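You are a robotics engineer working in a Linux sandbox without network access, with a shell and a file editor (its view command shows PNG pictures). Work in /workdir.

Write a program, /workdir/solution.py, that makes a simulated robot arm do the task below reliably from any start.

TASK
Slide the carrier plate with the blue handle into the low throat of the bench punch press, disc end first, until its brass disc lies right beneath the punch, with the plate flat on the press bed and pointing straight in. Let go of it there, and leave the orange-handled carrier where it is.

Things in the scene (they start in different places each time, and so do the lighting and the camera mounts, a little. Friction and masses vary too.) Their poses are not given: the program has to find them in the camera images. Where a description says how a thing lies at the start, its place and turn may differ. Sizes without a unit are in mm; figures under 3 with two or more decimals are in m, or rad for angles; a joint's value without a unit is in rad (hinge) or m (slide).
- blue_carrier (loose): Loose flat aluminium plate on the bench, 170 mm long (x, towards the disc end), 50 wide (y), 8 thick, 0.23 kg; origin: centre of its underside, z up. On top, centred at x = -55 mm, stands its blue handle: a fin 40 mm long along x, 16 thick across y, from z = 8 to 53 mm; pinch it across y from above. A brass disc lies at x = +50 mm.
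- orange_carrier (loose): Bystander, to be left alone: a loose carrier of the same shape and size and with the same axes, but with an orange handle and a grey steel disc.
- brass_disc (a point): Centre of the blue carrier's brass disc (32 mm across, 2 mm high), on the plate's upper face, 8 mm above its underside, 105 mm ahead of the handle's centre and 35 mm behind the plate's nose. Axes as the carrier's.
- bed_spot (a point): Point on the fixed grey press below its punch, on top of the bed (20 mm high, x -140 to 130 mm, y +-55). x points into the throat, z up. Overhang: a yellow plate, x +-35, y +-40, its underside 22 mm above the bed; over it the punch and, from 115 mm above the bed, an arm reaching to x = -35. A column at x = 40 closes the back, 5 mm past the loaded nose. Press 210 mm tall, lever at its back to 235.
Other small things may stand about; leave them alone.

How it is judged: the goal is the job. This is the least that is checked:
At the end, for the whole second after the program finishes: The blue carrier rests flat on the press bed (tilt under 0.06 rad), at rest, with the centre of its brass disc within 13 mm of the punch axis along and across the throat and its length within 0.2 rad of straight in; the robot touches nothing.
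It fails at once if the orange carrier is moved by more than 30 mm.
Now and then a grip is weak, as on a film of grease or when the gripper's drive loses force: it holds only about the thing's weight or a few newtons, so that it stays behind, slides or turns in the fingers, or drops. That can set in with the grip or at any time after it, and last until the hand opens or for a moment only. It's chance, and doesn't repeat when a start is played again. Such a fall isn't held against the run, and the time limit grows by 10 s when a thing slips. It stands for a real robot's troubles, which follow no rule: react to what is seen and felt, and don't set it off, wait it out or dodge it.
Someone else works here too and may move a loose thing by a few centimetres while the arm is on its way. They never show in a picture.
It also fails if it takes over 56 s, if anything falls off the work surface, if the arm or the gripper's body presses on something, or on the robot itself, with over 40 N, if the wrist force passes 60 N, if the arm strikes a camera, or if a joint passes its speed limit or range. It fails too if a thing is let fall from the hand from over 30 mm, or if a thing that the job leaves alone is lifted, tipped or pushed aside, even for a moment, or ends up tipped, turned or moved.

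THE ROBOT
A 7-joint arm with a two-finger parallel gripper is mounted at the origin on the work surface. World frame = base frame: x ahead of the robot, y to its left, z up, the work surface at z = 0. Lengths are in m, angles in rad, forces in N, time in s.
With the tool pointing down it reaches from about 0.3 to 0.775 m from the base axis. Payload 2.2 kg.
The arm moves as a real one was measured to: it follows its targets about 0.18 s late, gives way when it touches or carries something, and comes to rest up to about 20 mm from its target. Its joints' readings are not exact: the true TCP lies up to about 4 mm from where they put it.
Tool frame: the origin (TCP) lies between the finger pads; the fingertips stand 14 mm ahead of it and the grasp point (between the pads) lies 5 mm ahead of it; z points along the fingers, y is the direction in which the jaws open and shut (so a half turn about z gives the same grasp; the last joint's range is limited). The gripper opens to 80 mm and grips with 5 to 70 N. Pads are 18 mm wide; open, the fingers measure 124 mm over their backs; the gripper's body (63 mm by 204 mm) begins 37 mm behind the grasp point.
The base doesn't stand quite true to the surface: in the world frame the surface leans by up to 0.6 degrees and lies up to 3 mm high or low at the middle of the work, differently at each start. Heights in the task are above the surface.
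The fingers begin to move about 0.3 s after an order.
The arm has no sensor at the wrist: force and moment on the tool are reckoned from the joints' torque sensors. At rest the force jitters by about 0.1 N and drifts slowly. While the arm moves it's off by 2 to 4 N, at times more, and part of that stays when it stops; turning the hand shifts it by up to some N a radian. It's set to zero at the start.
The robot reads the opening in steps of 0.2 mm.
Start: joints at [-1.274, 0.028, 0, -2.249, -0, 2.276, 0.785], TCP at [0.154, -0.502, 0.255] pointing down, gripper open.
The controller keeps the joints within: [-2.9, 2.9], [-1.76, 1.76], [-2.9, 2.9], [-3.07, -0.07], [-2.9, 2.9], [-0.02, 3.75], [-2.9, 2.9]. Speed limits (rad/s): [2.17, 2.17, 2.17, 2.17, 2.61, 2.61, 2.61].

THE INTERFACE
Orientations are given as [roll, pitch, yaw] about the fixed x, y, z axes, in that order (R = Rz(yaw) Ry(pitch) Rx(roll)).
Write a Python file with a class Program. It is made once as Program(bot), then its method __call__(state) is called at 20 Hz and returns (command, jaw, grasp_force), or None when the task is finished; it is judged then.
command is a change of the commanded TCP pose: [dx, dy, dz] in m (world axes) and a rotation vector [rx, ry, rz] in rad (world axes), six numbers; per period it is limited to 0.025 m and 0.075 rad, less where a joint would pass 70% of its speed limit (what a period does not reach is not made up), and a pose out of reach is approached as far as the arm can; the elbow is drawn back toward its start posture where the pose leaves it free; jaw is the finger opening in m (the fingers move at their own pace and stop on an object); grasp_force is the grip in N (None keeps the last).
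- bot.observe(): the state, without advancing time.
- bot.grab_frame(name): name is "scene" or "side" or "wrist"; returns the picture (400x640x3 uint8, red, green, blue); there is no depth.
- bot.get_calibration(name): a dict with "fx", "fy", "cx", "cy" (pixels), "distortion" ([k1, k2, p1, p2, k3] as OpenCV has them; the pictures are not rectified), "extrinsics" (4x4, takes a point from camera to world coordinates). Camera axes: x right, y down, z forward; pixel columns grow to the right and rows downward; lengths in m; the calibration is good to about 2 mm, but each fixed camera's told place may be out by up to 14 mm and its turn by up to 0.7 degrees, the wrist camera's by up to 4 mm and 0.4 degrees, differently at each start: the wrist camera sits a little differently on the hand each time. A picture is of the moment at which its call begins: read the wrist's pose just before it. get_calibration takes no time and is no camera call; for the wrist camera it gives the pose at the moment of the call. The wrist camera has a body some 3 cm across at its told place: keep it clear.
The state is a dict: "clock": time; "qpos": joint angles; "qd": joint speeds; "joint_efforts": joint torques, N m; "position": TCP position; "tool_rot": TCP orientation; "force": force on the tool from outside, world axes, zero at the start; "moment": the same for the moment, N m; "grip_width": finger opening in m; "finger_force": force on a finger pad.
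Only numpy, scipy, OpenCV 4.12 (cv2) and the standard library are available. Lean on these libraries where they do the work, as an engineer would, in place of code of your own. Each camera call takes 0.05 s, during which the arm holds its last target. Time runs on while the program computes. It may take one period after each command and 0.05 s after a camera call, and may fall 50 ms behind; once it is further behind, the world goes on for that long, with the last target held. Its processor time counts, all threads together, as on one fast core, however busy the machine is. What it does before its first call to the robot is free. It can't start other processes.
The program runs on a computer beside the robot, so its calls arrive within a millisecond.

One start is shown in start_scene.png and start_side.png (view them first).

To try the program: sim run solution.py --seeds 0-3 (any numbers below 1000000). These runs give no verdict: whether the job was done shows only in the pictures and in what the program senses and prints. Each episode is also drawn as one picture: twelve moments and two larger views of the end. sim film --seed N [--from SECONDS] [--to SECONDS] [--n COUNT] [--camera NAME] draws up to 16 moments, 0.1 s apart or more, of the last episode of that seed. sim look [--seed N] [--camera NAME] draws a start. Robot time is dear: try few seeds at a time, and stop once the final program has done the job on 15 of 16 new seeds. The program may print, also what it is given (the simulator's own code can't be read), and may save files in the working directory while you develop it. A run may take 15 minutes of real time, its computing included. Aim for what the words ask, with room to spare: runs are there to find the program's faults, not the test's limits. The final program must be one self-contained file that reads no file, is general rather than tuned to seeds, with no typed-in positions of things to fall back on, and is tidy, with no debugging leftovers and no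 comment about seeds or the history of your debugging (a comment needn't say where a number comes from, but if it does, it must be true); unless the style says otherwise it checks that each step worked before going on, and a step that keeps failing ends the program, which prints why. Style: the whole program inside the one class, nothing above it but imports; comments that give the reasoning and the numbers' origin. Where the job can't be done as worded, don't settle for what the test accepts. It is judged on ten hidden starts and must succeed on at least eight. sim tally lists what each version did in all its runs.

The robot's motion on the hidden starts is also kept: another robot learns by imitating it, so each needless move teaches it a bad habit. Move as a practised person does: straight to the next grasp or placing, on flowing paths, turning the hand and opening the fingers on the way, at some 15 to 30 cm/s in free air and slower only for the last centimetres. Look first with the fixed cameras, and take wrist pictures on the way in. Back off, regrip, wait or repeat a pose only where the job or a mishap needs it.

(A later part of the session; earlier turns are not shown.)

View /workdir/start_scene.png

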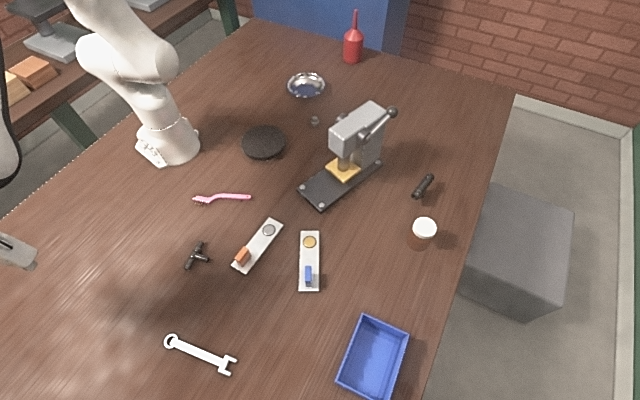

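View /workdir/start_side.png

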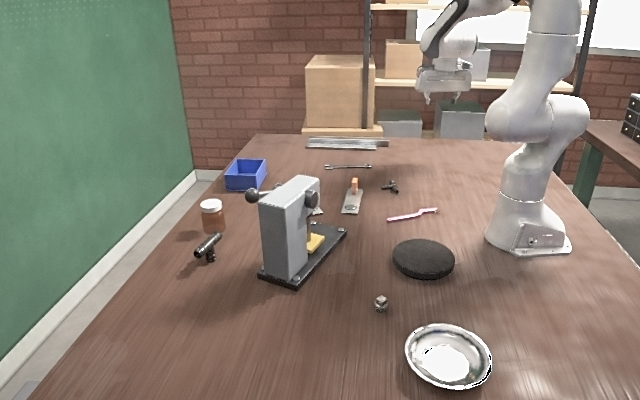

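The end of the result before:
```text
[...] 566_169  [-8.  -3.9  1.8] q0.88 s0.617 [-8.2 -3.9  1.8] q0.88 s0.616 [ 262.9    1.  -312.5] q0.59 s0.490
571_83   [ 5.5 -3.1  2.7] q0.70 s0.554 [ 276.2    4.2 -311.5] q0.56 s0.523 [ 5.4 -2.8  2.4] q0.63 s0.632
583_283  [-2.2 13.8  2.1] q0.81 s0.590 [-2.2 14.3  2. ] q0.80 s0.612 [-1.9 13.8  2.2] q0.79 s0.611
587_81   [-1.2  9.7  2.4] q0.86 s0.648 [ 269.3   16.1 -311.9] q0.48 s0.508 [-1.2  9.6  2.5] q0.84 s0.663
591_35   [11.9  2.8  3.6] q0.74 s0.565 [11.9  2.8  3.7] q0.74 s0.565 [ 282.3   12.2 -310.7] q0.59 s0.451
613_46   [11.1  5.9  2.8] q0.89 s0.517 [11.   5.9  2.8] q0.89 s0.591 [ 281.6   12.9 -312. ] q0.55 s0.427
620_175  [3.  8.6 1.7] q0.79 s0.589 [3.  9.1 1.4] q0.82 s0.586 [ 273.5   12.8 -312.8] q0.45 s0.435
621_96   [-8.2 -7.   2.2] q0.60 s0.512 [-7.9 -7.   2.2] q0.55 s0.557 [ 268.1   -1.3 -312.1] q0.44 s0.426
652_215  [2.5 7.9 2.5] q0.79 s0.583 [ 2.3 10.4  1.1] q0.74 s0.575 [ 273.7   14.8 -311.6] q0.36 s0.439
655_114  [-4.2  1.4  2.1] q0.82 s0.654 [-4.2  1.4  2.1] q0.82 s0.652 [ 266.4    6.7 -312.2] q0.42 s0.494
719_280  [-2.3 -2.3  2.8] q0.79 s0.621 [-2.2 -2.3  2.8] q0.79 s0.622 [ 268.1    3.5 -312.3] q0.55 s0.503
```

```bash
cd /workdir && cat -n solution.py
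```

```bash
cd /workdir && cat ed.py dev.py show.py t7.py t11.py mk.py; ls data | head -80
```

```text
     1	import cv2
     2	import numpy as np
     3	from scipy.spatial.transform import Rotation
     4	
     5	
     6	class Program:
     7	    """Slides the blue carrier into the throat of the punch press.
     8	
     9	    The scene camera finds carrier and press to a centimetre or two. The wrist camera refines the
    10	    carrier on the way in, and later sees the held carrier and the bed's front corner in one
    11	    picture, so that errors of its mount and of the joint readings cancel where it matters. All
    12	    poses come from fitting the things' known edges to a picture.
    13	
    14	    The wrist camera stands 73 mm to one side of the fingers, about as high as the press's arm.
    15	    It would strike that arm on the disc's side, so of the two grasps only the one with the camera
    16	    over the carrier's tail is used, even where the last joint must then turn the long way round.
    17	
    18	    Frames (4x4, in m): "hand" is at the grasp point, x away from the camera, z up the fingers.
    19	    "carrier" has the task's axes but its origin at the point to be pinched. "press" is the task's
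    20	    bed_spot. A "vector" is a pose as [x, y, z, roll, pitch, yaw], the yaw counting whole turns.
    21	    """
    22	
    23	    # The pinch is at the handle's centre and 41 mm up: the pads lie wholly on the fin and
    24	    # the gripper's body stays above the other carrier's handle.
    25	    PINCH = np.array([-0.055, 0.0, 0.041])
    26	    CARRIER_BOXES = np.array([[[-85, -25, 0], [85, 25, 8]],             # plate
    27	                              [[-75, -8, 8], [-35, 8, 53]]]             # handle
    28	                             ) / 1000 - PINCH
    29	    DISC = np.array([0.050, 0.0, 0.008]) - PINCH
    30	    # Sizes that the task leaves out were measured or estimated in camera pictures.
    31	    PRESS_BOXES = np.array([[[-140, -55, -20], [130, 55, 0]],           # bed
    32	                            [[-35, -40, 22], [35, 40, 32]],             # yellow plate
    33	                            [[-35, -32, 115], [130, 32, 190]],          # arm
    34	                            [[40, -35, 0], [130, 35, 190]],             # column
    35	                            [[-15, -15, 32], [15, 15, 115]]]) / 1000    # punch
    36	    BOLT = np.array([-0.1265, 0.043, 0.006])  # top of a bolt head on the bed, 16 mm across
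    37	    BED_HEIGHT = 0.020
    38	
    39	    # Places of the pinch point along the throat.
    40	    SEAT_X = -0.105       # disc under the punch
    41	    MOUTH_X = -0.190      # nose (140 mm ahead of the pinch) 15 mm short of the yellow plate
    42	    CARRY_HEIGHT = 0.072  # of the plate's underside: 19 mm over the other carrier's handle
    43	
    44	    OPEN = 0.056          # 20 mm of room on each side of the handle
    45	    GRIP = 60.0           # firm, as the weight hangs some 50 mm ahead of the pinch
    46	    LEAN = 0.2            # leaning back eases the last joint and lets the camera see ahead
    47	    FAST, SLOW = 0.27, 0.12
    48	    SPEED_UP, BRAKING = 1.2, 0.18  # m/s2; the arm is springy and overshoots if braked harder
    49	    TURN_LEVER = 0.25     # m per rad when pacing turns: FAST then stays within 0.075 rad a period
    50	    LAG = 0.25            # from an order to the arm's motion, fitted to recorded moves
    51	    JOINT_SPEEDS = np.array([2.17] * 4 + [2.61] * 3)
    52	    PICTURE_PERIOD = 0.24
    53	    CONTACT = 14.0        # N; well above the force reading's 2 to 4 N error in motion
    54	    GOOD_FIT = 0.48       # share of a model's edge points that must lie on edges of the picture
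    55	    ATTEMPTS = 6
    56	    TIME_LIMIT = 54.0
    57	
    58	    def __init__(self, bot):
    59	        self.bot = bot
    60	        cv2.setNumThreads(1)
    61	        plate, handle = self.CARRIER_BOXES
    62	        bed, yellow, arm = self.PRESS_BOXES[:3]
    63	        # A model has edge points, boxes that hide edges, and a coloured mark that starts a
    64	        # search. The plate's thin sides mirror the bench, so only its top edges are dependable.
    65	        self.carrier_model = dict(
    66	            edges=np.vstack([self.box_edges(plate, 0.005, top_only=True),
    67	                             self.box_edges(handle, 0.008),
    68	                             self.ring_edges(self.DISC + [0, 0, 0.001], 0.016)]),
    69	            boxes=self.CARRIER_BOXES, mark=np.array([0, 0, -0.006]),
    70	            mark_size=0.035, mark_hsv=((100, 35, 30), (135, 255, 255)))
    71	        # The bed is nearly symmetric; from afar it is the arm that tells front from back.
    72	        self.press_model = dict(
    73	            edges=np.vstack([self.box_edges(bed, 0.010), self.box_edges(yellow, 0.008),
    74	                             self.box_edges(arm, 0.008, top_only=True)]),
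    75	            boxes=self.PRESS_BOXES, mark=np.array([0, 0, 0.03]),
    76	            mark_size=0.06, mark_hsv=((16, 45, 130), (35, 255, 255)))
    77	        front = self.box_edges(bed, 0.004)
    78	        self.bed_model = dict(
    79	            edges=np.vstack([front[front[:, 0] < -0.04], self.ring_edges(self.BOLT, 0.008),
    80	                             self.ring_edges(self.BOLT * [1, -1, 1], 0.008)]),
    81	            boxes=self.PRESS_BOXES)
    82	        self.forces = []
    83	        self.bench_z = None           # the bench's height as measured at the first grasp
    84	        self.carrier_seen = -np.inf   # when the wrist camera last saw the carrier lying
    85	        self.fallen = False           # it may lie anywhere near, and tilted
    86	        self.press_seen = False       # the wrist camera has measured the bed
    87	        self.last_bed_fit = None
    88	        self.steps = self.job()
    89	
    90	    def __call__(self, state):
    91	        self.state = state
    92	        self.forces.append(state["force"])
    93	        try:
    94	            if state["clock"] > self.TIME_LIMIT:
    95	                raise RuntimeError("out of time")
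    96	            return next(self.steps, None)
    97	        except RuntimeError as reason:
    98	            self.report(f"giving up: {reason}")
    99	            return None
   100	
   101	    def report(self, text):
   102	        print(f"{self.state['clock']:5.1f} s  {text}")
   103	
   104	    # ---------------------------------------------------------------- the job
   105	
   106	    def job(self):
   107	        self.survey()
   108	        self.start_servo()
   109	        for _ in range(self.ATTEMPTS):
   110	            if not (yield from self.grasp()):
   111	                continue
   112	            if not (yield from self.carry()) or not (yield from self.slide_in()):
   113	                yield from self.recover()
   114	            elif (yield from self.release_and_check()):
   115	                return
   116	        raise RuntimeError(f"the carrier is not in place after {self.ATTEMPTS} attempts")
   117	
   118	    def survey(self):
   119	        """Finds carrier and press in the scene camera, or failing that in the side camera."""
   120	        presses, carriers = [], []
   121	        for name in ("scene", "side"):
   122	            view = self.picture(name)
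   123	            if name == "scene":
   124	                self.survey_view = view
   125	            presses.append(self.find(view, self.press_model, self.BED_HEIGHT))
   126	            carriers.append(self.find(view, self.carrier_model, self.PINCH[2]))
   127	            (self.press, press_fit), (self.carrier, carrier_fit) = self.best(presses), self.best(carriers)
   128	            if min(press_fit, carrier_fit) > self.GOOD_FIT:
   129	                break
   130	        # A poorer fit will do to set out on, since the wrist camera has to confirm it.
   131	        if min(press_fit, carrier_fit) < 0.35:
   132	            raise RuntimeError("the fixed cameras don't show both the blue carrier and the press")
   133	        self.carrier_start = self.carrier
   134	        self.press_yaw = self.vector(self.press)[5]
   135	
   136	    def grasp(self):
   137	        """Comes down on the handle, following it with the wrist camera. True once it is held."""
   138	        began = self.state["clock"]
   139	        self.lean = self.reachable_lean()
   140	        # Of the equal headings, the one nearest the press's saves turning with the load.
   141	        near = self.ref[5] if self.bench_z is not None else self.wound(self.press_yaw, self.press)
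   142	        goal = self.hand_goal(self.carrier, near, wind_limit=3.6)
   143	        jaw, closing_since = self.OPEN, None
   144	        self.tare = self.force()
   145	        while True:
   146	            now = self.state["clock"]
   147	            if now - max(began, self.carrier_seen) > 9 or now - began > 15:
   148	                raise RuntimeError("the wrist camera can't guide the hand to the blue handle")
   149	            if closing_since is None:
   150	                self.watch_lying_carrier()
   151	                self.lean = min(self.lean, self.reachable_lean())
   152	            goal = self.hand_goal(self.carrier, goal[5])
   153	            off, above = self.remaining(goal)
   154	
   155	            # A funnel: the fingertips pass the handle's top only when nearly centred on it.
   156	            rise = np.clip(2.5 * (off - 0.003), 0, 0.08 + 0.25 * off)
   157	            rise = min(rise, max(above, 0.0 if off < 0.012 else 0.10))   # no needless climbing
   158	            back = 0.0
   159	            if closing_since is None and now - self.carrier_seen > 1.0:
   160	                # Stay high until it is seen. If it is lost, take a wider view from further back.
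   161	                lost = self.fallen or now - max(began, self.carrier_seen) > 5
   162	                rise, back = max(rise, 0.16 if lost else 0.10), 0.04 * lost
   163	            aim = self.shifted(goal, rise, back)
   164	            if above < min(rise, 0.035) - 0.012:   # clear the handle before moving sideways
   165	                aim = np.r_[self.ref[:2], aim[2], self.ref[3:]]
   166	            if above > 0.04:
   167	                self.tare = self.force()
   168	            elif closing_since is None and self.pressing():
   169	                self.report("the hand touched something on its way down")
   170	                self.carrier_seen = -np.inf
   171	                yield from self.rise(0.06)
   172	                return False
   173	
   174	            # The pads need over half a second to reach the handle, so they start before the end.
   175	            if (closing_since is None and rise < 0.002 and self.state["grip_width"] > 0.04
   176	                    and self.offset(goal, self.measured()) < 0.007
   177	                    and self.measured()[2] - goal[2] < 0.025):
   178	                jaw, closing_since = 0.0, now
   179	            gripped = self.state["finger_force"] > 2 and self.state["grip_width"] < 0.018
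   180	            if closing_since is not None and (gripped or now - closing_since > 1.3):
   181	                break
   182	            yield self.steer(aim, jaw, self.FAST, self.SLOW if above < 0.04 else self.FAST)
   183	
   184	        if not self.holding():
   185	            self.report("the fingers missed the handle")
   186	            self.carrier_seen = -np.inf
   187	            yield from self.let_go()
   188	            return False
   189	        # The pads have pushed the handle to their middle, so measure anew how it sits in the hand.
   190	        view = self.picture("wrist")
   191	        pose, quality = self.fit(view, self.carrier_model, self.carrier,
   192	                                 self.covers(view, (self.press, self.PRESS_BOXES)),
   193	                                 [0.005, 0.005, 0.002, 0.005, 0.005, 0.05],
   194	                                 self.grid(x=(0.003, 7), y=(0.006, 13), z=(0.002, 5), yaw=(0.04, 5)))
   195	        if quality > self.GOOD_FIT:
   196	            self.carrier = pose
   197	        self.in_hand = self.as_grasped = np.linalg.inv(view["hand"]) @ self.carrier
   198	        self.fallen, self.misses = False, 0
   199	        if self.bench_z is None:
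   200	            self.bench_z = self.carrier[2, 3] - self.PINCH[2]
   201	            self.press[2, 3] = self.bench_z + self.BED_HEIGHT
   202	            self.picked_at, self.grasp_yaw = self.level(self.carrier), self.ref[5]
   203	        return True
   204	
   205	    def carry(self):
   206	        """Lifts and turns the carrier and lowers its nose onto the bed. False if it slips."""
   207	        began, start_z = self.state["clock"], self.ref[2]
   208	        yaw = self.wound(self.press_yaw, self.press)
   209	        while True:
   210	            now = self.state["clock"]
   211	            self.watch_held_carrier()
   212	            # Until the wrist camera has seen the bed, keep further from the yellow plate.
   213	            mouth = self.MOUTH_X - (0.0 if self.press_seen else 0.02)
   214	            goal = self.holding_goal(self.throat_pose(mouth, 0.003), yaw)
   215	            local = self.apply(np.linalg.inv(self.press), self.ref[:3])
   216	            off, above = self.remaining(goal)
   217	            askew = abs(goal[3:] - self.ref[3:])
   218	            at_mouth = local[0] > mouth - 0.012 and abs(local[1]) < 0.015 and askew[2] < 0.15
   219	            inside = local[0] > self.MOUTH_X + 0.01 and abs(local[1]) < 0.05 and askew[2] < 0.6
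   220	            low = abs(above) < 0.008 and abs(self.measured()[2] - goal[2]) < 0.02
   221	            if (at_mouth or inside) and low and askew[:2].max() < 0.05:
   222	                return True
   223	            # Once the nose is over the bed, the bed levels a carrier that has turned in the pads.
   224	            over_bed = self.offset(goal, self.measured()) < 0.025
   225	            if not self.holding() or self.slipped() and not over_bed:
   226	                return False
   227	            if now - began > 14:
   228	                raise RuntimeError("the arm doesn't get to the press")
   229	
   230	            # Go round the punch axis rather than straight: that keeps nose and gripper clear of
   231	            # the press when the carrier starts beside it.
   232	            radius, bearing = np.hypot(*local[:2]), np.arctan2(local[1], -local[0])
   233	            outward = local[:2] / radius
   234	            step = (-mouth - radius) * outward + radius * bearing * outward[::-1] * [-1, 1]
   235	            aim = goal.copy()
   236	            if off > 0.03:
   237	                aim[:2] = self.ref[:2] + self.press[:2, :2] @ step
   238	            # Come down steeply at the mouth, where the other carrier may lie behind the tail.
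   239	            # Never lift under the yellow plate, nor climb again for a small correction.
   240	            rise = np.clip(2.5 * (off - 0.008), 0, self.CARRY_HEIGHT - self.BED_HEIGHT)
< truncated lines 241-580 >
... and pitches; the bed may level it again.
   581	        starts = [self.in_hand] + [self.as_grasped] * int(abs(self.slip()[1]) > 0.08)
   582	        steps = self.grid(x=(0.009, 13), z=(0.012, 13), pitch=(0.18, 13))
   583	        moved, moved_fit = self.best(self.fit(view, model, view["hand"] @ start, covers,
   584	                                              [0.004, 0.0005, 0.004, 0.003, 0.05, 0.03], steps)
   585	                                     for start in starts)
   586	        # Seen from above the tail, the fitted pitch wanders by some 0.04 rad, so a new pitch is
   587	        # believed only if it fits much better than the old one.
   588	        pitched = abs(self.vector(np.linalg.inv(kept) @ moved)[4]) > 0.02
   589	        if moved_fit > max(kept_fit + (0.2 if pitched else 0.08), self.GOOD_FIT):
   590	            self.in_hand = to_hand @ moved
   591	        elif kept_fit > self.GOOD_FIT:
   592	            self.in_hand = to_hand @ kept
   593	        self.misses = 0 if moved_fit > self.GOOD_FIT or kept_fit > 0.4 else self.misses + 1
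   594	        if not self.misses:
   595	            self.carrier = view["hand"] @ self.in_hand
   596	        self.locate_press(view, enough=0.65)
   597	
   598	    def locate_press(self, view, enough):
   599	        """Refines the press from the bed's front end, but not from far, grazing views."""
   600	        front = self.apply(self.press, np.array([-0.14, 0, 0]))
   601	        if np.linalg.norm(view["extrinsics"][:3, 3] - front) > 0.28:
   602	            return
   603	        # One corner says little about height and heading, so these are held near the bench's
   604	        # measured height and the fixed camera's heading.
   605	        start = self.pose([*self.press[:2, 3], self.bench_z + self.BED_HEIGHT], self.press_yaw)
   606	        pose, quality = self.fit(view, self.bed_model, start,
   607	                                 self.covers(view, (self.carrier, self.CARRIER_BOXES)),
   608	                                 [0.02, 0.02, 0.003, 0.003, 0.003, 0.015],
   609	                                 self.grid(x=(0.03, 41), y=(0.03, 41)))
   610	        if quality < 0.35:
   611	            return
   612	        # Glare can wipe out half the edges; a weak fit counts if the one before it agrees.
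   613	        agrees = self.last_bed_fit is not None and np.linalg.norm(pose[:3, 3] - self.last_bed_fit) < 0.004
   614	        self.last_bed_fit = pose[:3, 3]
   615	        if quality > enough or agrees:
   616	            self.press, self.press_seen = self.level(pose), True
   617	
   618	    # ---------------------------------------------------------------- edge fitting
   619	
   620	    def picture(self, name):
   621	        self.state = self.bot.observe()
   622	        view = dict(self.bot.get_calibration(name), hand=self.hand(), opening=self.state["grip_width"])
   623	        self.picture_time = self.state["clock"]
   624	        view["image"] = self.bot.grab_frame(name)
   625	        view["colour"] = self.colours(view["image"])
   626	        self.state = self.bot.observe()
   627	        return view
   628	
   629	    @staticmethod
   630	    def colours(image):
   631	        """Log brightness, weighted low, and two log colour ratios: grain and shadows count little."""
   632	        mix = np.array([[0.2, 0.2, 0.2], [1.5, 0, -1.5], [-1.2, 2.4, -1.2]], np.float32)
   633	        logs = np.log(np.arange(256, dtype=np.float32) + 20)
   634	        return cv2.transform(cv2.LUT(cv2.GaussianBlur(image, (0, 0), 0.7), logs), mix)
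   635	
   636	    def find(self, view, model, height, covers=()):
   637	        """Searches a picture for a thing lying at that height: pose and quality of the best fit.
   638	
   639	        Its coloured mark says where it may be, and its edges which way it points.
   640	        """
   641	        hsv = cv2.cvtColor(cv2.GaussianBlur(view["image"], (0, 0), 1), cv2.COLOR_RGB2HSV)
   642	        mask = cv2.morphologyEx(cv2.inRange(hsv, *model["mark_hsv"]), cv2.MORPH_CLOSE, np.ones((5, 5)))
   643	        _, _, stats, centres = cv2.connectedComponentsWithStats(mask)
   644	        marks = []
   645	        for area, centre in zip(stats[1:, cv2.CC_STAT_AREA], centres[1:]):
   646	            if area < 15:
   647	                continue
   648	            point = self.back_project(view, centre, height + model["mark"][2])
   649	            distance = np.linalg.norm(point - view["extrinsics"][:3, 3])
   650	            size = np.sqrt(area) * distance / view["fx"] / model["mark_size"]
   651	            if 0.3 < size < 1.7 and 0.25 < np.hypot(*point[:2]) < 0.85:   # right size, within reach
   652	                marks.append((abs(np.log(size)), point))
   653	        steps = self.grid(x=(0.012, 7), y=(0.012, 7), yaw=(0.09, 3))
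   654	        guesses = [self.search(view, model, self.pose(point, yaw) @ self.pose(-model["mark"]), covers, steps)
   655	                   for _, point in sorted(marks, key=lambda mark: mark[0])[:3]
   656	                   for yaw in np.arange(24) * np.pi / 12]
   657	        steps = self.grid(x=(0.008, 9), y=(0.008, 9), yaw=(0.08, 9))
   658	        fits = [self.fit(view, model, pose, covers, [0.02, 0.02, 0.002, 0.001, 0.001, 0.2], steps)
   659	                for pose, _ in sorted(guesses, key=lambda guess: -guess[1])[:3]]
   660	        return self.best(fits)
   661	
   662	    @staticmethod
   663	    def best(fits):
   664	        return max(fits, key=lambda fit: fit[1], default=(None, 0.0))
   665	
   666	    def search(self, view, model, pose, covers, steps):
   667	        """Of small steps from pose, the one that puts the model on the strongest edges."""
   668	        reach = 40
   669	        slope, contrast, _ = self.profiles(view, model, pose, covers, reach, 0.0012)
   670	        if len(slope) < 15:
   671	            return pose, 0.0
   672	        strength = contrast / (contrast + 0.15)
   673	        strength[:, [0, -1]] = 0
   674	        index = np.clip(np.rint(steps @ slope.T).astype(int) + reach, 0, 2 * reach)
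   675	        scores = strength[np.arange(len(slope)), index].mean(axis=1)
   676	        return self.moved(pose, steps[scores.argmax()]), scores.max()
   677	
   678	    def fit(self, view, model, pose, covers, spread, steps):
   679	        """A search, then robust least squares; spread is how far each coordinate may be off.
   680	
   681	        The quality is the share of edge points matched, lengthwise or crosswise, whichever is
   682	        lower: the long edges alone would also match a pose shifted along them.
   683	        """
   684	        pose, _ = self.search(view, model, pose, covers, steps)
   685	        prior, total = np.diag(1 / np.square(spread)), np.zeros(6)
   686	        for reach, unit in ((4, 0.0008), (4, 0.0004), (3, 0.0004)):
   687	            slope, contrast, lengthwise = self.profiles(view, model, pose, covers, reach, unit)
   688	            if min(lengthwise.sum(), (~lengthwise).sum()) < 8:
   689	                return pose, 0.0
   690	            # Each point takes the strongest peak near it, placed between samples by a parabola.
   691	            rows, places, inner = np.arange(len(slope)), np.arange(1 - reach, reach), contrast[:, 1:-1]
   692	            peak = (inner >= contrast[:, :-2]) & (inner >= contrast[:, 2:])
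   693	            best = (peak * inner / (inner + 0.15) / (1 + (places / 3) ** 2)).argmax(axis=1)
   694	            a, b, c = (contrast[rows, best + k] for k in range(3))
   695	            gap = places[best] + np.clip(0.5 * (a - c) / np.minimum(a - 2 * b + c, -1e-6), -0.5, 0.5)
   696	            trust, step = peak[rows, best] * np.clip(b / 0.12 - 0.3, 0, 1), np.zeros(6)
   697	            for _ in range(4):
   698	                weight = 0.5 * trust / (1 + ((gap - slope @ step) / 1.2) ** 2) ** 2
   699	                step = np.linalg.solve(slope.T @ (slope * weight[:, None]) + prior,
   700	                                       slope.T @ (weight * gap) - prior @ total)
   701	            pose, total = self.moved(pose, step), total + step
   702	        matched = trust * (abs(gap - slope @ step) < 1.5)
   703	        return pose, min(matched[lengthwise].mean(), matched[~lengthwise].mean())
   704	
   705	    def profiles(self, view, model, pose, covers, reach, unit):
   706	        """Samples the colour contrast across each visible edge point, reach samples either way.
   707	
   708	        Samples are unit (m) apart, or a pixel if that is more. Returns by how many samples each
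   709	        point shifts per step of the pose, the contrasts, and which points are on lengthwise edges.
   710	        """
   711	        eye, axis = view["extrinsics"][:3, 3], view["extrinsics"][:3, 2]
   712	        points = self.apply(pose, model["edges"][:, :3])
   713	        pixels, depth = self.project(view, points), (points - eye) @ axis
   714	        shown = (pixels > 3).all(axis=1) & (pixels < [636, 396]).all(axis=1) & (depth > 0.03)
   715	        for frame, boxes in [(pose, model["boxes"]), *covers]:
   716	            shown[shown] = ~self.hidden(eye, points[shown], frame, boxes)
   717	        if not shown.any():
   718	            return np.zeros((0, 6)), np.zeros((0, 2 * reach + 1)), np.zeros(0, bool)
   719	        edges, points, pixels = model["edges"][shown], points[shown], pixels[shown]
   720	        stride = np.maximum(1, unit * view["fx"] / depth[shown])[:, None]
   721	
   722	        flow = (self.project(view, points[:, None] + 1e-4 * pose[:3, :3].T) - pixels[:, None]) / 1e-4
   723	        tangent = np.einsum("nk,nkj->nj", edges[:, 3:], flow)
   724	        tangent /= np.linalg.norm(tangent, axis=1, keepdims=True) + 1e-9
   725	        normal = tangent[:, ::-1] * [1, -1]
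   726	        slope = np.einsum("nkj,nj->nk", flow, normal) / stride
   727	        across = pixels[:, None] + np.arange(-reach - 1, reach + 2)[:, None] * (normal * stride)[:, None]
   728	        colour = np.mean([cv2.remap(view["colour"], (across + k * tangent[:, None]).astype(np.float32),
   729	                                    None, cv2.INTER_LINEAR, borderMode=cv2.BORDER_REPLICATE)
   730	                          for k in (-1.5, 0, 1.5)], axis=0)
   731	        return (np.hstack([slope, np.cross(edges[:, :3], slope)]),
   732	                np.linalg.norm(colour[:, 2:] - colour[:, :-2], axis=2), edges[:, 3] == 1)
   733	
   734	    def hidden(self, eye, points, frame, boxes):
   735	        """Which sight lines pass through a box (shrunk a little, so it doesn't hide its own edges)."""
   736	        inverse = np.linalg.inv(frame)
   737	        origin = self.apply(inverse, eye)
   738	        ray = self.apply(inverse, points) - origin + 1e-12
   739	        low, high = (boxes[:, None, 0] + 3e-4 - origin) / ray, (boxes[:, None, 1] - 3e-4 - origin) / ray
   740	        enter, leave = np.minimum(low, high).max(axis=2), np.maximum(low, high).min(axis=2)
   741	        return ((enter < leave) & (enter < 1) & (leave > 0)).any(axis=0)
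   742	
   743	    # ---------------------------------------------------------------- geometry
   744	
   745	    @staticmethod
   746	    def box_edges(box, spacing, top_only=False):
   747	        """Points along a box's edges, as rows of position and direction."""
   748	        low, high = box
   749	        rows = []
   750	        for along, a, b in ((0, 1, 2), (1, 0, 2), (2, 0, 1)):
   751	            count = max(1, round((high[along] - low[along]) / spacing))
   752	            for u in (low[a], high[a]):
   753	                for v in (low[b], high[b]):
   754	                    if top_only and (along == 2 or v == low[2]):
   755	                        continue
   756	                    edge = np.zeros((count, 6))
   757	                    edge[:, along] = np.linspace(low[along], high[along], 2 * count + 1)[1::2]
   758	                    edge[:, [a, b, 3 + along]] = u, v, 1
   759	                    rows.append(edge)
   760	        return np.vstack(rows)
   761	
   762	    @staticmethod
   763	    def ring_edges(centre, radius):
   764	        angle = (np.arange(14) + 0.25) * np.pi / 7
   765	        c, s, zero = np.cos(angle), np.sin(angle), np.zeros(14)
   766	        return np.hstack([centre + radius * np.c_[c, s, zero], np.c_[-s, c, zero]])
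   767	
   768	    @staticmethod
   769	    def grid(**spans):
   770	        """All pose steps over the named coordinates, each given as (half width, count)."""
   771	        axes = [np.linspace(-spans[name][0], *spans[name]) if name in spans else [0.0]
   772	                for name in ("x", "y", "z", "roll", "pitch", "yaw")]
   773	        return np.stack(np.meshgrid(*axes), axis=-1).reshape(-1, 6)
   774	
   775	    @staticmethod
   776	    def project(camera, points):
   777	        """World points to pixels. These lenses have radial distortion k1 only."""
   778	        local = (points - camera["extrinsics"][:3, 3]) @ camera["extrinsics"][:3, :3]
   779	        ideal = local[..., :2] / np.maximum(local[..., 2:], 1e-3)
   780	        r2 = np.minimum((ideal ** 2).sum(axis=-1, keepdims=True), 2)
   781	        bent = ideal * (1 + camera["distortion"][0] * r2)
   782	        return bent * [camera["fx"], camera["fy"]] + [camera["cx"], camera["cy"]]
   783	
   784	    @staticmethod
   785	    def back_project(camera, pixel, z):
   786	        """Where a pixel's sight line meets the level plane at height z."""
   787	        lens = np.array([[camera["fx"], 0, camera["cx"]], [0, camera["fy"], camera["cy"]], [0, 0, 1]])
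   788	        ideal = cv2.undistortPoints(np.array([[pixel]], float), lens, np.asarray(camera["distortion"]))
   789	        eye, ray = camera["extrinsics"][:3, 3], camera["extrinsics"][:3, :3] @ np.r_[ideal[0, 0], 1]
   790	        return eye + ray * (z - eye[2]) / ray[2]
   791	
   792	    @staticmethod
   793	    def apply(frame, points):
   794	        return points @ frame[:3, :3].T + frame[:3, 3]
   795	
   796	    @staticmethod
   797	    def matrix(vector):
   798	        frame = np.eye(4)
   799	        frame[:3, :3], frame[:3, 3] = Rotation.from_euler("xyz", vector[3:]).as_matrix(), vector[:3]
   800	        return frame
   801	
   802	    @staticmethod
   803	    def vector(frame, near=0.0):
   804	        """The pose as a vector, with its yaw within half a turn of near."""
   805	        roll, pitch, yaw = Rotation.from_matrix(frame[:3, :3]).as_euler("xyz")
   806	        return np.r_[frame[:3, 3], roll, pitch, near + (yaw - near + np.pi) % (2 * np.pi) - np.pi]
   807	
   808	    def pose(self, position=(0, 0, 0), yaw=0.0, pitch=0.0):
   809	        return self.matrix(np.r_[position, 0, pitch, yaw])
   810	
   811	    def moved(self, frame, step):
   812	        return frame @ self.matrix(step)
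   813	
   814	    @staticmethod
   815	    def tilt(frame):
   816	        return np.arccos(min(frame[2, 2], 1.0))
   817	
   818	    def level(self, frame):
   819	        return self.pose(frame[:3, 3], self.vector(frame)[5])
```

```text
p='/workdir/solution.py';s=open(p).read()
def R(a,b,n=1):
    global s
    assert s.count(a)==n,(s.count(a),a)
    s=s.replace(a,b)
def B(a,z,b):
    global s
    i=s.index(a);j=s.index(z,i);s=s[:i]+b+s[j:]
def W(): open(p,'w').write(s)
import sys,pickle,time,os
sys.path.insert(0,'/workdir')
import numpy as np, importlib, solution
importlib.reload(solution)
class Program(solution.Program):
    def __init__(s,bot):
        super().__init__(bot);s.log=[];s.views=[];s.fits=[]
    def picture(s,name):
        v=super().picture(name);v['t']=s.picture_time;v['k']=len(s.views);s.views.append({k:x for k,x in v.items() if k!='colour'});return v
    def fit(s,view,model,pose,covers,*a):
        r=super().fit(view,model,pose,covers,*a)
        s.fits.append((view['k'],'bed' if model is s.bed_model else 'car' if model is s.carrier_model else 'press',pose,covers,*r,s.phase()));return r
    def phase(s):
        f=sys._getframe()
        while f:
            if f.f_back and f.f_back.f_code.co_name=='job': return f.f_code.co_name
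            f=f.f_back
    def steer(s,aim,jaw,*a,**k):
        r=super().steer(aim,jaw,*a,**k);s.log.append((s.state,s.phase(),aim,s.ref.copy(),s.measured(),s.bias.copy(),jaw));return s.meddle(r)
    def meddle(s,r): return r
    def __call__(s,st):
        r=None
        try: r=super().__call__(st)
        finally:
            if r is None:
                c=s.carrier_start;fn='/workdir/data/r_%d_%d.pkl'%(c[0,3]*1000,abs(c[1,3])*1000);print(fn,'carrier',s.vector(c)[[0,1,5]].round(2),'press',s.vector(s.press)[[0,1,5]].round(2))
                pickle.dump((s.log,s.views,s.fits),open(fn,'wb'))
        return r
import sys,pickle,numpy as np,cv2,solution
np.set_printoptions(precision=2,suppress=True,linewidth=220)
s=solution.Program(None);log,views,fits=pickle.load(open(f'data/r_{sys.argv[1]}.pkl','rb'))
mode=sys.argv[2];t0,t1=(float(sys.argv[3]),float(sys.argv[4])) if len(sys.argv)>4 else (0,99)
K=np.array([1000]*3+[100]*3);I=lambda a:np.rint(a).astype(int)
if 'l' in mode:
  for st,ph,aim,ref,m,b,jaw in log[::3]:
    if t0<=st['clock']<=t1: print('%.2f'%st['clock'],ph[:5],I(ref*K),'aim',I((aim-ref)*K),'err',I((m-ref)*K),'bias',I(b*K),'F',I(st['force']),'%.0f %.0f'%(st['grip_width']*1000,st['finger_force']),st['qpos'][[2,4,5,6]])
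if 'f' in mode:
  for k,n,p0,cov,p,q,ph in fits:
    v=views[k]
    if k and t0<=v['t']<=t1 and (q>0 or n=='car'): print(k,'%.2f'%v['t'],ph[:5],n,(s.vector(p)*K).round(1),'q%.2f'%q,(s.vector(np.linalg.inv(v['hand'])@p)*K).round(1) if n=='car' else '')
if 'p' in mode:
  V=[v for v in views[1:] if t0<=v['t']<=t1];V=[V[i] for i in np.unique(np.linspace(0,len(V)-1,12).round().astype(int))];O=[]
  for v in V:
    o=v['image'][...,::-1].copy();cv2.putText(o,'%.2f'%v['t'],(5,25),0,.8,(0,255,0),2)
    for k,n,p0,cov,p,q,ph in fits:
      if k!=v['k']: continue
      m=s.carrier_model if n=='car' else s.bed_model;P=s.apply(p,m['edges'][:,:3]);ok=np.ones(len(P),bool)
      for f,b in [(p,m['boxes']),*cov]: ok&=~s.hidden(v['extrinsics'][:3,3],P,f,b)
      for u in s.project(v,P[ok]):
        if abs(u).max()<2000: cv2.circle(o,tuple(I(u).tolist()),1,(0,255,0) if n=='car' else (0,0,255),-1)
      cv2.putText(o,'%.2f'%q,(5,55 if n=='car' else 85),0,.7,(0,255,0) if n=='car' else (0,0,255),2)
    O.append(o)
  O+=[O[0]*0]*(-len(O)%3)
  cv2.imwrite('m.png',np.vstack([np.hstack(O[i:i+3]) for i in range(0,len(O),3)]))
import pickle,numpy as np,solution,time
s=solution.Program(None);s.GOOD_FIT=0.01
of=s.fit
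def fit(*a):
    r=of(*a);Q.append(round(float(r[1]),2));return r
s.fit=fit
for i in range(16):
  for cam in ('scene',):
    c,im=pickle.load(open(f'data/start{i}.pkl','rb'))[cam];t=time.process_time();v=dict(c,image=im,colour=s.colours(im));L=[]
    for m in (s.carrier_model,s.press_model):
        Q=[];T=s.find(v,m);L.append((None if T is None else (s.vector(T)[[0,1,5]]*[1000,1000,57.3]).round().tolist(),Q))
    print(i,*L,round(time.process_time()-t,2))
import pickle,glob,numpy as np,solution,cv2
np.set_printoptions(precision=1,suppress=True,linewidth=220)
s=solution.Program(None);K=np.array([1000]*3+[100]*3)
log,views,fits=pickle.load(open('data/r_428_178.pkl','rb'))
for k,n,p0,cov,p,q,ph in fits:
  if k in (3,5,15,17) and q>.45:
    v=dict(views[k],colour=s.colours(views[k]['image']));print(k,round(q,2),s.vector(p)*K)
    for sp in (.003,.05):
      P,q=s.fit(v,s.carrier_model,p,cov,[.02,.02,.01,sp,sp,.1],s.grid(x=(.006,9),y=(.006,9),z=(.012,13)));print('   ',round(q,2),s.vector(P)*K)
log,views,fits=pickle.load(open('data/r_489_187.pkl','rb'))
k,n,p0,cov,p,q,ph=fits[-1];v=dict(views[k],colour=s.colours(views[k]['image']))
P,q=s.best(s.fit(v,s.bed_model,p0@s.pose([0,y,0],a),cov,[.02,.02,.003,.003,.003,.1],s.grid(x=(.03,21),y=(.03,21))) for y in (-.03,0,.03) for a in (-.15,-.1,-.05,0));print(s.vector(P)*K,q)
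pickle.dump(P,open('data/true112.p','wb'))
for f in sorted(glob.glob('data/r_*.pkl')):
    log,views,fits=pickle.load(open(f,'rb'));T=P if '489_187' in f else [x for x in fits if x[1]=='bed' and x[5]>.4][-1][4]
    v=dict(views[0],colour=s.colours(views[0]['image']));L=[]
    for x in fits:
        if x[0]==0 and x[1]=='press':
            E=np.linalg.inv(T@s.pose([-.14,0,0]))@x[4]@s.pose([-.14,0,0]);L.append('%s q%.2f s%.3f'%((s.vector(E)*K)[[0,1,5]],x[5],s.search(v,s.press_model,x[4],(),s.grid())[1]))
    print(f[7:-4].ljust(8),*L)
import sys
# mk.py name "condition" kind duration
n,cond,kind,dur=sys.argv[1:]
open(f'/workdir/{n}.py','w').write(f'''import sys;sys.path.insert(0,'/workdir')
import dev,numpy as np
class Program(dev.Program):
    t0=None;done=False;tc=None
    def meddle(s,r):
        now=s.state['clock'];ph=s.phase()
        if ph=='carry' and s.tc is None: s.tc=now
        t=now-s.tc if s.tc else -1
        x=s.apply(np.linalg.inv(s.press),s.measured()[:3])
        if s.t0 is None and ({cond}): s.t0=now;print('%.2f meddling'%now)
        if s.t0 is None or s.done: return r
        if now-s.t0>{dur} or (r[1]>0 and s.state['grip_width']>.024 and now-s.t0>1): s.done=True;return r
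        return (r[0],r[1],5.) if '{kind}'=='weak' else (r[0],max(r[1],.019),r[2])
''')
p1_0.pkl
p1_598.pkl
r_325_349.pkl
r_354_144.pkl
r_409_45.pkl
r_423_149.pkl
r_428_178.pkl
r_443_88.pkl
r_473_360.pkl
r_489_187.pkl
r_491_191.pkl
r_500_265.pkl
r_506_196.pkl
r_542_161.pkl
r_557_246.pkl
r_566_169.pkl
r_571_83.pkl
r_583_283.pkl
r_587_81.pkl
r_591_35.pkl
r_613_46.pkl
r_620_175.pkl
r_621_96.pkl
r_652_215.pkl
r_655_114.pkl
r_719_280.pkl
start0.pkl
start1.pkl
start10.pkl
start11.pkl
start12.pkl
start13.pkl
start14.pkl
start15.pkl
start2.pkl
start3.pkl
start4.pkl
start5.pkl
start6.pkl
start7.pkl
start8.pkl
start9.pkl
true112.p
```

```bash
cd /workdir && sed -n 240,598p solution.py
```

```bash
cd /workdir && python3 t11.py; python3 show.py 489_187 f | grep -v ' car '
```

```text
            rise = np.clip(2.5 * (off - 0.008), 0, self.CARRY_HEIGHT - self.BED_HEIGHT)
            if inside and above < 0.02 or off < 0.05 and above > 0:
                rise = min(rise, max(above, 0))
            aim[2] += rise
            # Straight up at first, as the other carrier may lie close by.
            if off > 0.03 and self.ref[2] < min(start_z + 0.035, aim[2] - 0.02):
                aim = np.r_[self.ref[:2], aim[2], self.ref[3:]]
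            self.tare = self.force()
            yield self.steer(aim, 0.0, self.FAST, self.FAST if off > 0.03 else self.SLOW)

    def slide_in(self):
        """Slides the plate along the bed until the disc is under the punch."""
        began, still_since = self.state["clock"], None
        while True:
            now = self.state["clock"]
            self.watch_held_carrier()
            if not self.holding():
                return False
            local = self.apply(np.linalg.inv(self.press), self.ref[:3])
            # Skim the bed, which leaves the most room under the yellow plate, and end on it.
            height = np.interp(local[0], [self.MOUTH_X, self.SEAT_X], [0.003, -0.001])
            goal = self.holding_goal(self.throat_pose(self.SEAT_X, height), self.ref[5])
            disc = self.apply(self.hand() @ self.in_hand, self.DISC)
            miss = np.linalg.norm(disc[:2] - self.press[:2, 3])
            if miss < 0.004 and abs(self.measured()[2] - goal[2]) < 0.004:
                return True
            if still_since is None and self.offset(goal, self.ref) < 0.002:
                still_since = now
            blocked = (self.tare - self.force()) @ self.press[:3, 0] > self.CONTACT
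            if blocked or now - (still_since or now) > 0.8 or now - began > 6:
                # Near the end it is friction or the column, 5 mm past the seat, that stops it.
                if miss > 0.010:
                    self.report(f"the carrier sticks {miss * 1000:.0f} mm from its seat")
                return miss <= 0.010
            yield self.steer(goal, 0.0, self.SLOW, self.SLOW)

    def release_and_check(self):
        """Lets go, withdraws, and measures the disc's place on the way."""
        self.carrier = self.level(self.hand() @ self.in_hand)
        yield from self.let_go()
        for height in (0.06, 0.05):   # a second look from higher up if glare spoils the first
            yield from self.rise(height, back=0.02)
            view = self.picture("wrist")
            if self.locate_lying(view):
                break
        else:
            self.report("the carrier isn't where it was let go")
            self.carrier_seen, self.fallen = -np.inf, True
            return False
        self.locate_press(view, enough=self.GOOD_FIT)
        if not self.press_seen:
            raise RuntimeError("the wrist camera can't make out the bed, so the place is unchecked")
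        relative = np.linalg.inv(self.press) @ self.carrier
        along, across, _ = self.apply(relative, self.DISC) * 1000
        yaw = self.vector(relative)[5]
        self.report(f"disc {along:+.1f} mm along and {across:+.1f} mm across from the punch, "
                    f"turned {yaw:+.3f} rad")
        # Tighter than the task's 13 mm and 0.2 rad, to leave room for the measurement's own error.
        return max(abs(along), abs(across)) < 8 and abs(yaw) < 0.1 and self.tilt(relative) < 0.05

    def recover(self):
        """After a slip or a jam: sets the carrier down, if it is still held, and opens the hand."""
        local = self.apply(np.linalg.inv(self.press), self.ref[:3])
        if self.holding() and abs(local[1]) < 0.03 and local[0] > self.MOUTH_X + 0.01:
            spot = self.level(self.hand() @ self.in_hand)   # far enough in to lie on the bed
        elif self.holding():
            self.report("setting the carrier down to take a new grip")
            spot = self.bare_spot()
            yield from self.set_down(spot)
        if self.holding():
            self.carrier, self.carrier_seen = spot, self.state["clock"]
        else:
            self.report("the carrier has left the fingers")
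            self.carrier = self.level(self.carrier)
            x, y, _ = self.apply(np.linalg.inv(self.press), self.carrier[:3, 3])
            on_bed = x > self.MOUTH_X and abs(y) < 0.055
            self.carrier[2, 3] = self.bench_z + self.PINCH[2] + on_bed * self.BED_HEIGHT
            self.carrier_seen, self.fallen = -np.inf, True
        yield from self.let_go()

    def set_down(self, spot):
        """Lowers the handle to its lying height; a hanging nose lands first and is levelled."""
        began, landed = self.state["clock"], None
        goal = self.holding_goal(spot, self.grasp_yaw if spot is self.picked_at else self.ref[5])
        while self.holding() and self.state["clock"] - began < 8:
            now = self.state["clock"]
            off, above = self.remaining(goal)
            droop = 0.14 * np.sin(np.clip(self.slip()[1], 0, 1))
            rise = np.clip(4 * (off - 0.015), 0, self.CARRY_HEIGHT + droop)
            if above > 0.04:
                self.tare = self.force()
            if landed is None and above < 0.002 and off < 0.01:
                landed = now
            if (self.measured()[2] - goal[2] < 0.003 and off < 0.01 or now - (landed or now) > 0.8
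                    or above < 0.025 and self.pressing()):
                return
            self.carrier = self.hand() @ self.in_hand
            yield self.steer(self.shifted(goal, rise), 0.0, self.FAST,
                             self.SLOW if above < 0.03 else self.FAST)

    def let_go(self):
        """Opens the hand where it stands, until the pads are clear of the handle."""
        began, here = self.state["clock"], self.ref.copy()
        while self.state["grip_width"] < 0.026:
            if self.state["clock"] - began > 2:
                raise RuntimeError("the gripper doesn't open")
            yield self.steer(here, self.OPEN, self.SLOW, self.SLOW)

    def rise(self, height, back=0.0):
        began, goal = self.state["clock"], self.shifted(self.ref, height, back)
        while self.measured()[2] < goal[2] - 0.015:
            if self.state["clock"] - began > 3:
                raise RuntimeError("the hand doesn't rise")
            yield self.steer(goal, self.OPEN, self.SLOW, self.FAST)

    # ---------------------------------------------------------------- goals and grip

    def throat_pose(self, x, height):
        """The carrier pointing straight in, its pinch at x and its underside at that height."""
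        return self.level(self.press) @ self.pose([x, 0, self.PINCH[2] + height])

    def wound(self, yaw, place, limit=3.9):
        """The same heading, a whole turn off if the last joint can't wind that far.

        With the hand upright that joint stands at 5 pi / 4 + azimuth - yaw. It stops at 2.9; the
        lean, and the elbow that the controller then swings out, are good for about 1 rad more.
        """
        joint = 1.25 * np.pi + np.arctan2(place[1, 3], place[0, 3]) - yaw
        return yaw + 2 * np.pi * (int(joint > limit) - int(joint < -2.85))

    def hand_goal(self, carrier, near, wind_limit=3.9):
        """The hand's vector for pinching a carrier at that pose."""
        goal = self.vector(carrier @ self.pose(pitch=-self.lean), near)
        goal[5] = self.wound(goal[5], carrier, wind_limit)
        return goal

    def holding_goal(self, carrier, near):
        """The hand's vector that brings the held carrier to that pose.

        Changes of its seat in the pads are made up for, except pitch, which the surface takes out.
        """
        seat = self.vector(self.in_hand)
        seat[4] = self.vector(self.as_grasped)[4]
        hand = carrier @ np.linalg.inv(self.matrix(seat))
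        hand[:3, 3] = self.apply(carrier, np.linalg.inv(self.in_hand)[:3, 3])
        return self.vector(hand, near)

    def reachable_lean(self):
        """LEAN, or less where leaning outward would stretch the arm too far."""
        flat = self.level(self.carrier)
        for lean in np.linspace(self.LEAN, 0, 5):
            # Franka sizes: joint 6 lies 0.21 up the hand and 0.088 inward; the shoulder is
            # 0.333 high, and the two are at most 0.72 apart.
            wrist = self.apply(flat @ self.pose(pitch=-lean), np.array([0, 0, 0.21]))
            if np.hypot(np.hypot(*wrist[:2]) - 0.088, wrist[2] - 0.333) < 0.695:
                break
        return lean

    def holding(self):
        """The handle is 16 mm thick."""
        return 0.012 < self.state["grip_width"] < 0.022

    def slip(self):
        """How far the pads have moved on the handle, and how far the nose has turned down."""
        change = np.linalg.inv(self.as_grasped) @ self.in_hand
        return np.linalg.norm(change[:3, 3]), self.vector(change)[4]

    def slipped(self):
        """Past 9 mm the pads begin to leave the handle; 0.1 rad lowers the nose by 14 mm."""
        shift, turn = self.slip()
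        return self.misses >= 2 or shift > 0.009 or abs(turn) > 0.1

    def pressing(self):
        return np.linalg.norm(self.force() - self.tare) > self.CONTACT

    def force(self):
        """The median of three readings, as single ones can spike."""
        return np.median(self.forces[-3:], axis=0)

    def bare_spot(self):
        """The nearest pose for the carrier on bare bench, or else where it was picked up."""
        view = self.survey_view
        # Whatever stood out from its surroundings at the start, the carrier apart, is taken.
        background = self.colours(cv2.medianBlur(view["image"], 61))
        taken = (np.linalg.norm(view["colour"] - background, axis=2) > 0.25).astype(np.uint8)
        taken = cv2.morphologyEx(taken, cv2.MORPH_OPEN, np.ones((2, 2)))
        outline = self.project(view, self.apply(self.carrier_start, self.carrier_model["edges"][:, :3]))
        outline = cv2.convexHull(outline.astype(np.int32))
        cv2.fillConvexPoly(taken, outline, 0)
        cv2.polylines(taken, [outline], True, 0, 9)

        here = self.pose([*self.ref[:2], self.bench_z + self.PINCH[2]], self.ref[5])
        back_cost = self.offset(self.vector(self.picked_at, self.grasp_yaw), self.ref)
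        shifts = self.grid(x=(0.12, 17), y=(0.12, 17))[:, :3]
        # The plate with 25 mm to spare all round, for the fixed camera's error.
        footprint = self.grid(x=(0.11, 45), y=(0.05, 21))[:, :3] - self.PINCH
        for shift in sorted(shifts, key=np.linalg.norm):
            if np.linalg.norm(shift) > back_cost - 0.02:
                break
            spot = here @ self.pose(shift)
            u, v = self.project(view, self.apply(spot, footprint)).astype(int).T
            if (0.35 < np.hypot(*spot[:2, 3]) < 0.68
                    and np.linalg.norm(spot[:2, 3] - self.press[:2, 3]) > -self.MOUTH_X
                    and not taken[v.clip(0, 399), u.clip(0, 639)].any()):
                return spot
        return self.picked_at

    # ---------------------------------------------------------------- motion

    def hand(self):
        tool = np.eye(4)
        tool[:3, :3] = Rotation.from_euler("xyz", self.state["tool_rot"]).as_matrix()
        tool[:3, 3] = self.state["position"]
        return tool @ self.pose([0, 0, 0.005], pitch=np.pi)

    def measured(self):
        return self.vector(self.hand(), self.ref[5])

    @staticmethod
    def offset(a, b):
        """Level distance between two vectors, a turn counting as the nose's travel."""
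        return np.hypot(np.linalg.norm(a[:2] - b[:2]), 0.14 * (a[5] - b[5]))

    def remaining(self, goal):
        """Level distance to goal, with any unusual straying of the arm added, and height above it."""
        stray = max(0.0, np.linalg.norm(self.late[:2]) - 0.008)
        return self.offset(goal, self.ref) + stray, self.ref[2] - goal[2]

    @staticmethod
    def shifted(vector, up, back=0.0):
        return vector + [-back * np.cos(vector[5]), -back * np.sin(vector[5]), up, 0, 0, 0]

    def start_servo(self):
        """The reference starts at the hand, with the yaw's whole turns read from the last joint."""
        self.state = self.bot.observe()
        hand = self.hand()
        yaw = 1.25 * np.pi + np.arctan2(hand[1, 3], hand[0, 3]) - self.state["qpos"][6]
        self.ref = self.vector(hand, yaw)
        self.sent = self.ref.copy()
        self.velocity, self.late, self.sag, self.bias = np.zeros((4, 6))
        self.history = [(self.state["clock"] - 0.05, *self.ref)]
        self.picture_time = -np.inf

    def steer(self, aim, jaw, speed, climb):
        """One period's order: moves the reference smoothly toward aim, and the arm after it."""
        now = self.state["clock"]
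        dt = np.clip(now - self.history[-1][0], 0.05, 0.1)
        scale = np.r_[1, 1, 1, [self.TURN_LEVER] * 3]

        # The arm sags and sticks by a centimetre or so. A PI term on its error against where it
        # should be by now takes that out; the gains are low enough to be stable with the lag.
        past = np.array(self.history[-12:]).T
        due = np.array([np.interp(now - self.LAG, past[0], axis) for axis in past[1:]])
        self.late = due - self.measured()
        if not self.pressing():
            self.sag = np.clip(self.sag + 2.0 * dt * self.late, -0.12 / scale, 0.12 / scale)
        self.bias += 0.6 * (self.sag + 0.6 * self.late - self.bias)

        # Near the wrist's limits other joints must race, and the controller drops whatever would
        # take them past 70% of their speed. Ease off before that, or if the arm falls behind.
        effort = np.max(np.abs(self.state["qd"]) / self.JOINT_SPEEDS)
        ease = min(np.interp(effort, [0.5, 0.65], [1, 0.5]),
                   np.interp(np.linalg.norm(self.late * scale), [0.012, 0.025], [1, 0.3]))

        # Height is paced on its own; level travel and turning end together.
        error = (aim - self.ref) * scale
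        for axes, top in (([0, 1, 3, 4, 5], speed), ([2], climb)):
            part = np.zeros(6)
            part[axes] = error[axes]
            distance = max(np.linalg.norm(part[:3]), np.linalg.norm(part[3:]), 1e-9)
            pace = ease * min(top, np.sqrt(2 * self.BRAKING * distance), distance / 0.15)
            change = part[axes] / distance * pace - self.velocity[axes]
            self.velocity[axes] += change * min(1, self.SPEED_UP * dt / max(np.linalg.norm(change), 1e-9))
        self.ref = self.ref + self.velocity / scale * dt

        # Orders are changes, limited to 0.025 m and 0.075 rad; any excess goes in the next one.
        step = self.ref + self.bias - self.sent
        step /= max(1, np.linalg.norm(step[:3]) / 0.024, np.linalg.norm(step[3:]) / 0.072)
        before, after = self.matrix(self.sent), self.matrix(self.sent + step)
        self.sent = self.sent + step
        self.history.append((now, *(self.sent - self.bias)))
        tcp = np.array([0, 0, 0.005])
        move = self.apply(after, tcp) - self.apply(before, tcp)
        turn = Rotation.from_matrix(after[:3, :3] @ before[:3, :3].T).as_rotvec()
        return np.r_[move, turn], jaw, self.GRIP

    # ---------------------------------------------------------------- watching with the wrist

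    def picture_due(self):
        return self.state["clock"] - self.picture_time > self.PICTURE_PERIOD

    def covers(self, view, other):
        """What may hide edges from the wrist camera: the fingers and one other thing."""
        y = view["opening"] / 2
        finger = np.array([[[-0.011, y, -0.010], [0.011, y + 0.016, 0.013]],
                           [[-0.014, y, 0.009], [0.014, y + 0.026, 0.050]]])
        return [(view["hand"], np.vstack([finger, np.sort(finger * [1, -1, 1], axis=1)])), other]

    def watch_lying_carrier(self):
        if not self.picture_due():
            return
        pixel = self.project(self.bot.get_calibration("wrist"), self.carrier[:3, 3])
        if not (0 < pixel[0] < 640 and 0 < pixel[1] < 400):
            return
        self.locate_lying(self.picture("wrist"))

    def locate_lying(self, view):
        """Updates the pose of the carrier where it lies. False if the picture doesn't show it."""
        model, covers = self.carrier_model, self.covers(view, (self.press, self.PRESS_BOXES))
        fits = [self.fit(view, model, self.carrier, covers, [0.02, 0.02, 0.004, 0.003, 0.003, 0.1],
                         self.grid(x=(0.024, 21), y=(0.024, 21), yaw=(0.05, 5)))]
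        if fits[0][1] < self.GOOD_FIT:
            # Someone has moved it, or it has fallen: search the whole picture.
            fits.append(self.find(view, model, self.carrier[2, 3], covers))
        pose, quality = self.best(fits)
        if self.fallen:
            # It may have landed tilted, with one end or side on the bed or on another thing.
            tilted = pose
            for steps in 2 * (self.grid(x=(0.012, 9), z=(0.021, 15), pitch=(0.24, 13)),
                              self.grid(y=(0.009, 7), z=(0.009, 7), roll=(0.24, 7), yaw=(0.09, 7))):
                tilted, _ = self.search(view, model, tilted, covers, steps)
            tilted, better = self.fit(view, model, tilted, covers, [0.01] * 3 + [0.1] * 3, self.grid())
            if better > quality:
                pose, quality = tilted, better
        if quality < self.GOOD_FIT:
            return False
        self.carrier = pose if self.tilt(pose) > 0.05 else self.level(pose)
        self.carrier_seen = self.state["clock"]
        return True

    def watch_held_carrier(self):
        """Checks how the carrier sits in the pads and, when near, measures the bed."""
        if not (self.picture_due() or self.misses == 1):
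            return
        view = self.picture("wrist")
        model, covers = self.carrier_model, self.covers(view, (self.press, self.PRESS_BOXES))
        to_hand = np.linalg.inv(view["hand"])
        # A handle that was pinched a little askew squares up bit by bit, so follow its heading.
        kept, kept_fit = self.fit(view, model, view["hand"] @ self.in_hand, covers,
                                  [0.0002, 0.0005, 0.0002, 0.002, 0.001, 0.03], self.grid())
        # In a weak grip it shifts in the pads' plane and pitches; the bed may level it again.
        starts = [self.in_hand] + [self.as_grasped] * int(abs(self.slip()[1]) > 0.08)
        steps = self.grid(x=(0.009, 13), z=(0.012, 13), pitch=(0.18, 13))
        moved, moved_fit = self.best(self.fit(view, model, view["hand"] @ start, covers,
                                              [0.004, 0.0005, 0.004, 0.003, 0.05, 0.03], steps)
                                     for start in starts)
        # Seen from above the tail, the fitted pitch wanders by some 0.04 rad, so a new pitch is
        # believed only if it fits much better than the old one.
        pitched = abs(self.vector(np.linalg.inv(kept) @ moved)[4]) > 0.02
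        if moved_fit > max(kept_fit + (0.2 if pitched else 0.08), self.GOOD_FIT):
            self.in_hand = to_hand @ moved
        elif kept_fit > self.GOOD_FIT:
            self.in_hand = to_hand @ kept
        self.misses = 0 if moved_fit > self.GOOD_FIT or kept_fit > 0.4 else self.misses + 1
        if not self.misses:
            self.carrier = view["hand"] @ self.in_hand
        self.locate_press(view, enough=0.65)

    def locate_press(self, view, enough):
```

```text
3 0.55 [ 438.7 -189.9   40.7    0.1   -0.2 -210.8]
    0.61 [ 439.4 -188.9   41.7    0.1   -0.4 -211.1]
    0.7 [ 440.  -187.5   38.4    0.9   -3.5 -211.1]
5 0.52 [ 440.2 -186.3   40.4    0.2   -0.1 -210.6]
    0.5 [ 440.2 -186.3   40.4    0.4   -0.1 -210.6]
    0.76 [ 440.2 -185.9   40.3    1.1   -2.6 -211. ]
15 0.48 [ 435.6 -185.1   41.4   -0.1   -0.1 -212. ]
    0.65 [ 436.4 -186.5   45.7    0.    -0.2 -211.7]
    0.69 [ 435.8 -184.9   42.8    1.5   -2.6 -211. ]
17 0.5 [ 435.4 -184.8   41.3   -0.1   -0.1 -212.1]
    0.65 [ 436.2 -186.4   45.6    0.    -0.2 -211.8]
    0.7 [ 435.6 -184.7   42.7    1.5   -2.6 -211. ]
[450.9 319.5  15.5  -0.   -0.1  99.9] 0.64996076
325_349  [-6.4 -6.4  2.4] q0.75 s0.626 [-6.4 -6.4  2.4] q0.75 s0.619 [ 264.2   -1.5 -312.7] q0.48 s0.489
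354_144  [-8.4  2.   2.1] q0.64 s0.601 [-5.4  3.2  1. ] q0.82 s0.611 [ 268.     9.  -311.3] q0.51 s0.467
409_45   [6.7 6.5 2.8] q0.89 s0.635 [ 277.4   12.3 -312.2] q0.58 s0.523 [6.7 6.4 2.7] q0.89 s0.636
423_149  [3.4 3.5 4.3] q0.79 s0.604 [3.3 4.2 3.9] q0.81 s0.566 [ 273.3   14.1 -310.8] q0.57 s0.451
428_178  [-1.7  8.5  3.2] q0.77 s0.647 [-1.8  8.5  3.2] q0.77 s0.648 [ 268.5   16.7 -311.5] q0.52 s0.517
443_88   [-5.4 15.1  3.4] q0.73 s0.625 [-5.7 15.9  1.9] q0.66 s0.621 [-5.7  2.6  9.2] q0.71 s0.589
473_360  [-5.2 -2.1  3.4] q0.87 s0.670 [-5.1 -2.1  3.4] q0.87 s0.521 [ 264.9    7.  -310.7] q0.51 s0.517
489_187  [ -4.3 -23.7   1.2] q0.70 s0.629 [ -4.3 -23.5   1. ] q0.70 s0.631 [ -5.3 -33.9   9.2] q0.75 s0.597
491_191  [ 2.6 -7.5  3.2] q0.90 s0.566 [ 1.9 -8.   3.4] q0.86 s0.591 [ 0.4  1.6 -3. ] q0.63 s0.534
500_265  [-22.4  -3.8   3.1] q0.86 s0.599 [ 250.1    4.6 -310.9] q0.46 s0.477 [-23.1  -2.9   1.3] q0.77 s0.591
506_196  [2.7 6.6 0.8] q0.83 s0.643 [2.5 2.4 4.6] q0.81 s0.621 [ 4.6 14.6 -3.7] q0.68 s0.601
542_161  [ 8.4 -2.6  4. ] q0.86 s0.631 [ 278.7    7.9 -310.4] q0.48 s0.510 [ 8.4 -2.1  3.6] q0.81 s0.630
557_246  [-13.2 -16.    2.5] q0.80 s0.602 [ 257.4   -8.4 -311.1] q0.48 s0.483 [-13.1 -16.9   2.9] q0.81 s0.587
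566_169  [-8.  -3.9  1.8] q0.88 s0.617 [-8.2 -3.9  1.8] q0.88 s0.616 [ 262.9    1.  -312.5] q0.59 s0.490
571_83   [ 5.5 -3.1  2.7] q0.70 s0.554 [ 276.2    4.2 -311.5] q0.56 s0.523 [ 5.4 -2.8  2.4] q0.63 s0.632
583_283  [-2.2 13.8  2.1] q0.81 s0.590 [-2.2 14.3  2. ] q0.80 s0.612 [-1.9 13.8  2.2] q0.79 s0.611
587_81   [-1.2  9.7  2.4] q0.86 s0.648 [ 269.3   16.1 -311.9] q0.48 s0.508 [-1.2  9.6  2.5] q0.84 s0.663
591_35   [11.9  2.8  3.6] q0.74 s0.565 [11.9  2.8  3.7] q0.74 s0.565 [ 282.3   12.2 -310.7] q0.59 s0.451
613_46   [11.1  5.9  2.8] q0.89 s0.517 [11.   5.9  2.8] q0.89 s0.591 [ 281.6   12.9 -312. ] q0.55 s0.427
620_175  [3.  8.6 1.7] q0.79 s0.589 [3.  9.1 1.4] q0.82 s0.586 [ 273.5   12.8 -312.8] q0.45 s0.435
621_96   [-8.2 -7.   2.2] q0.60 s0.512 [-7.9 -7.   2.2] q0.55 s0.557 [ 268.1   -1.3 -312.1] q0.44 s0.426
652_215  [2.5 7.9 2.5] q0.79 s0.583 [ 2.3 10.4  1.1] q0.74 s0.575 [ 273.7   14.8 -311.6] q0.36 s0.439
655_114  [-4.2  1.4  2.1] q0.82 s0.654 [-4.2  1.4  2.1] q0.82 s0.652 [ 266.4    6.7 -312.2] q0.42 s0.494
719_280  [-2.3 -2.3  2.8] q0.79 s0.621 [-2.2 -2.3  2.8] q0.79 s0.622 [ 268.1    3.5 -312.3] q0.55 s0.503
25 7.49 slide bed [452.8 340.2  16.9  -0.   -0.  108.8] q0.31 
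26 7.74 slide bed [441.8 322.7  17.1   0.   -0.  108.8] q0.21 
27 7.99 slide bed [445.4 321.9  16.7   0.    0.  108.5] q0.24 
28 9.19 relea bed [442.8 323.1  17.7   0.    0.  109.4] q0.23
```

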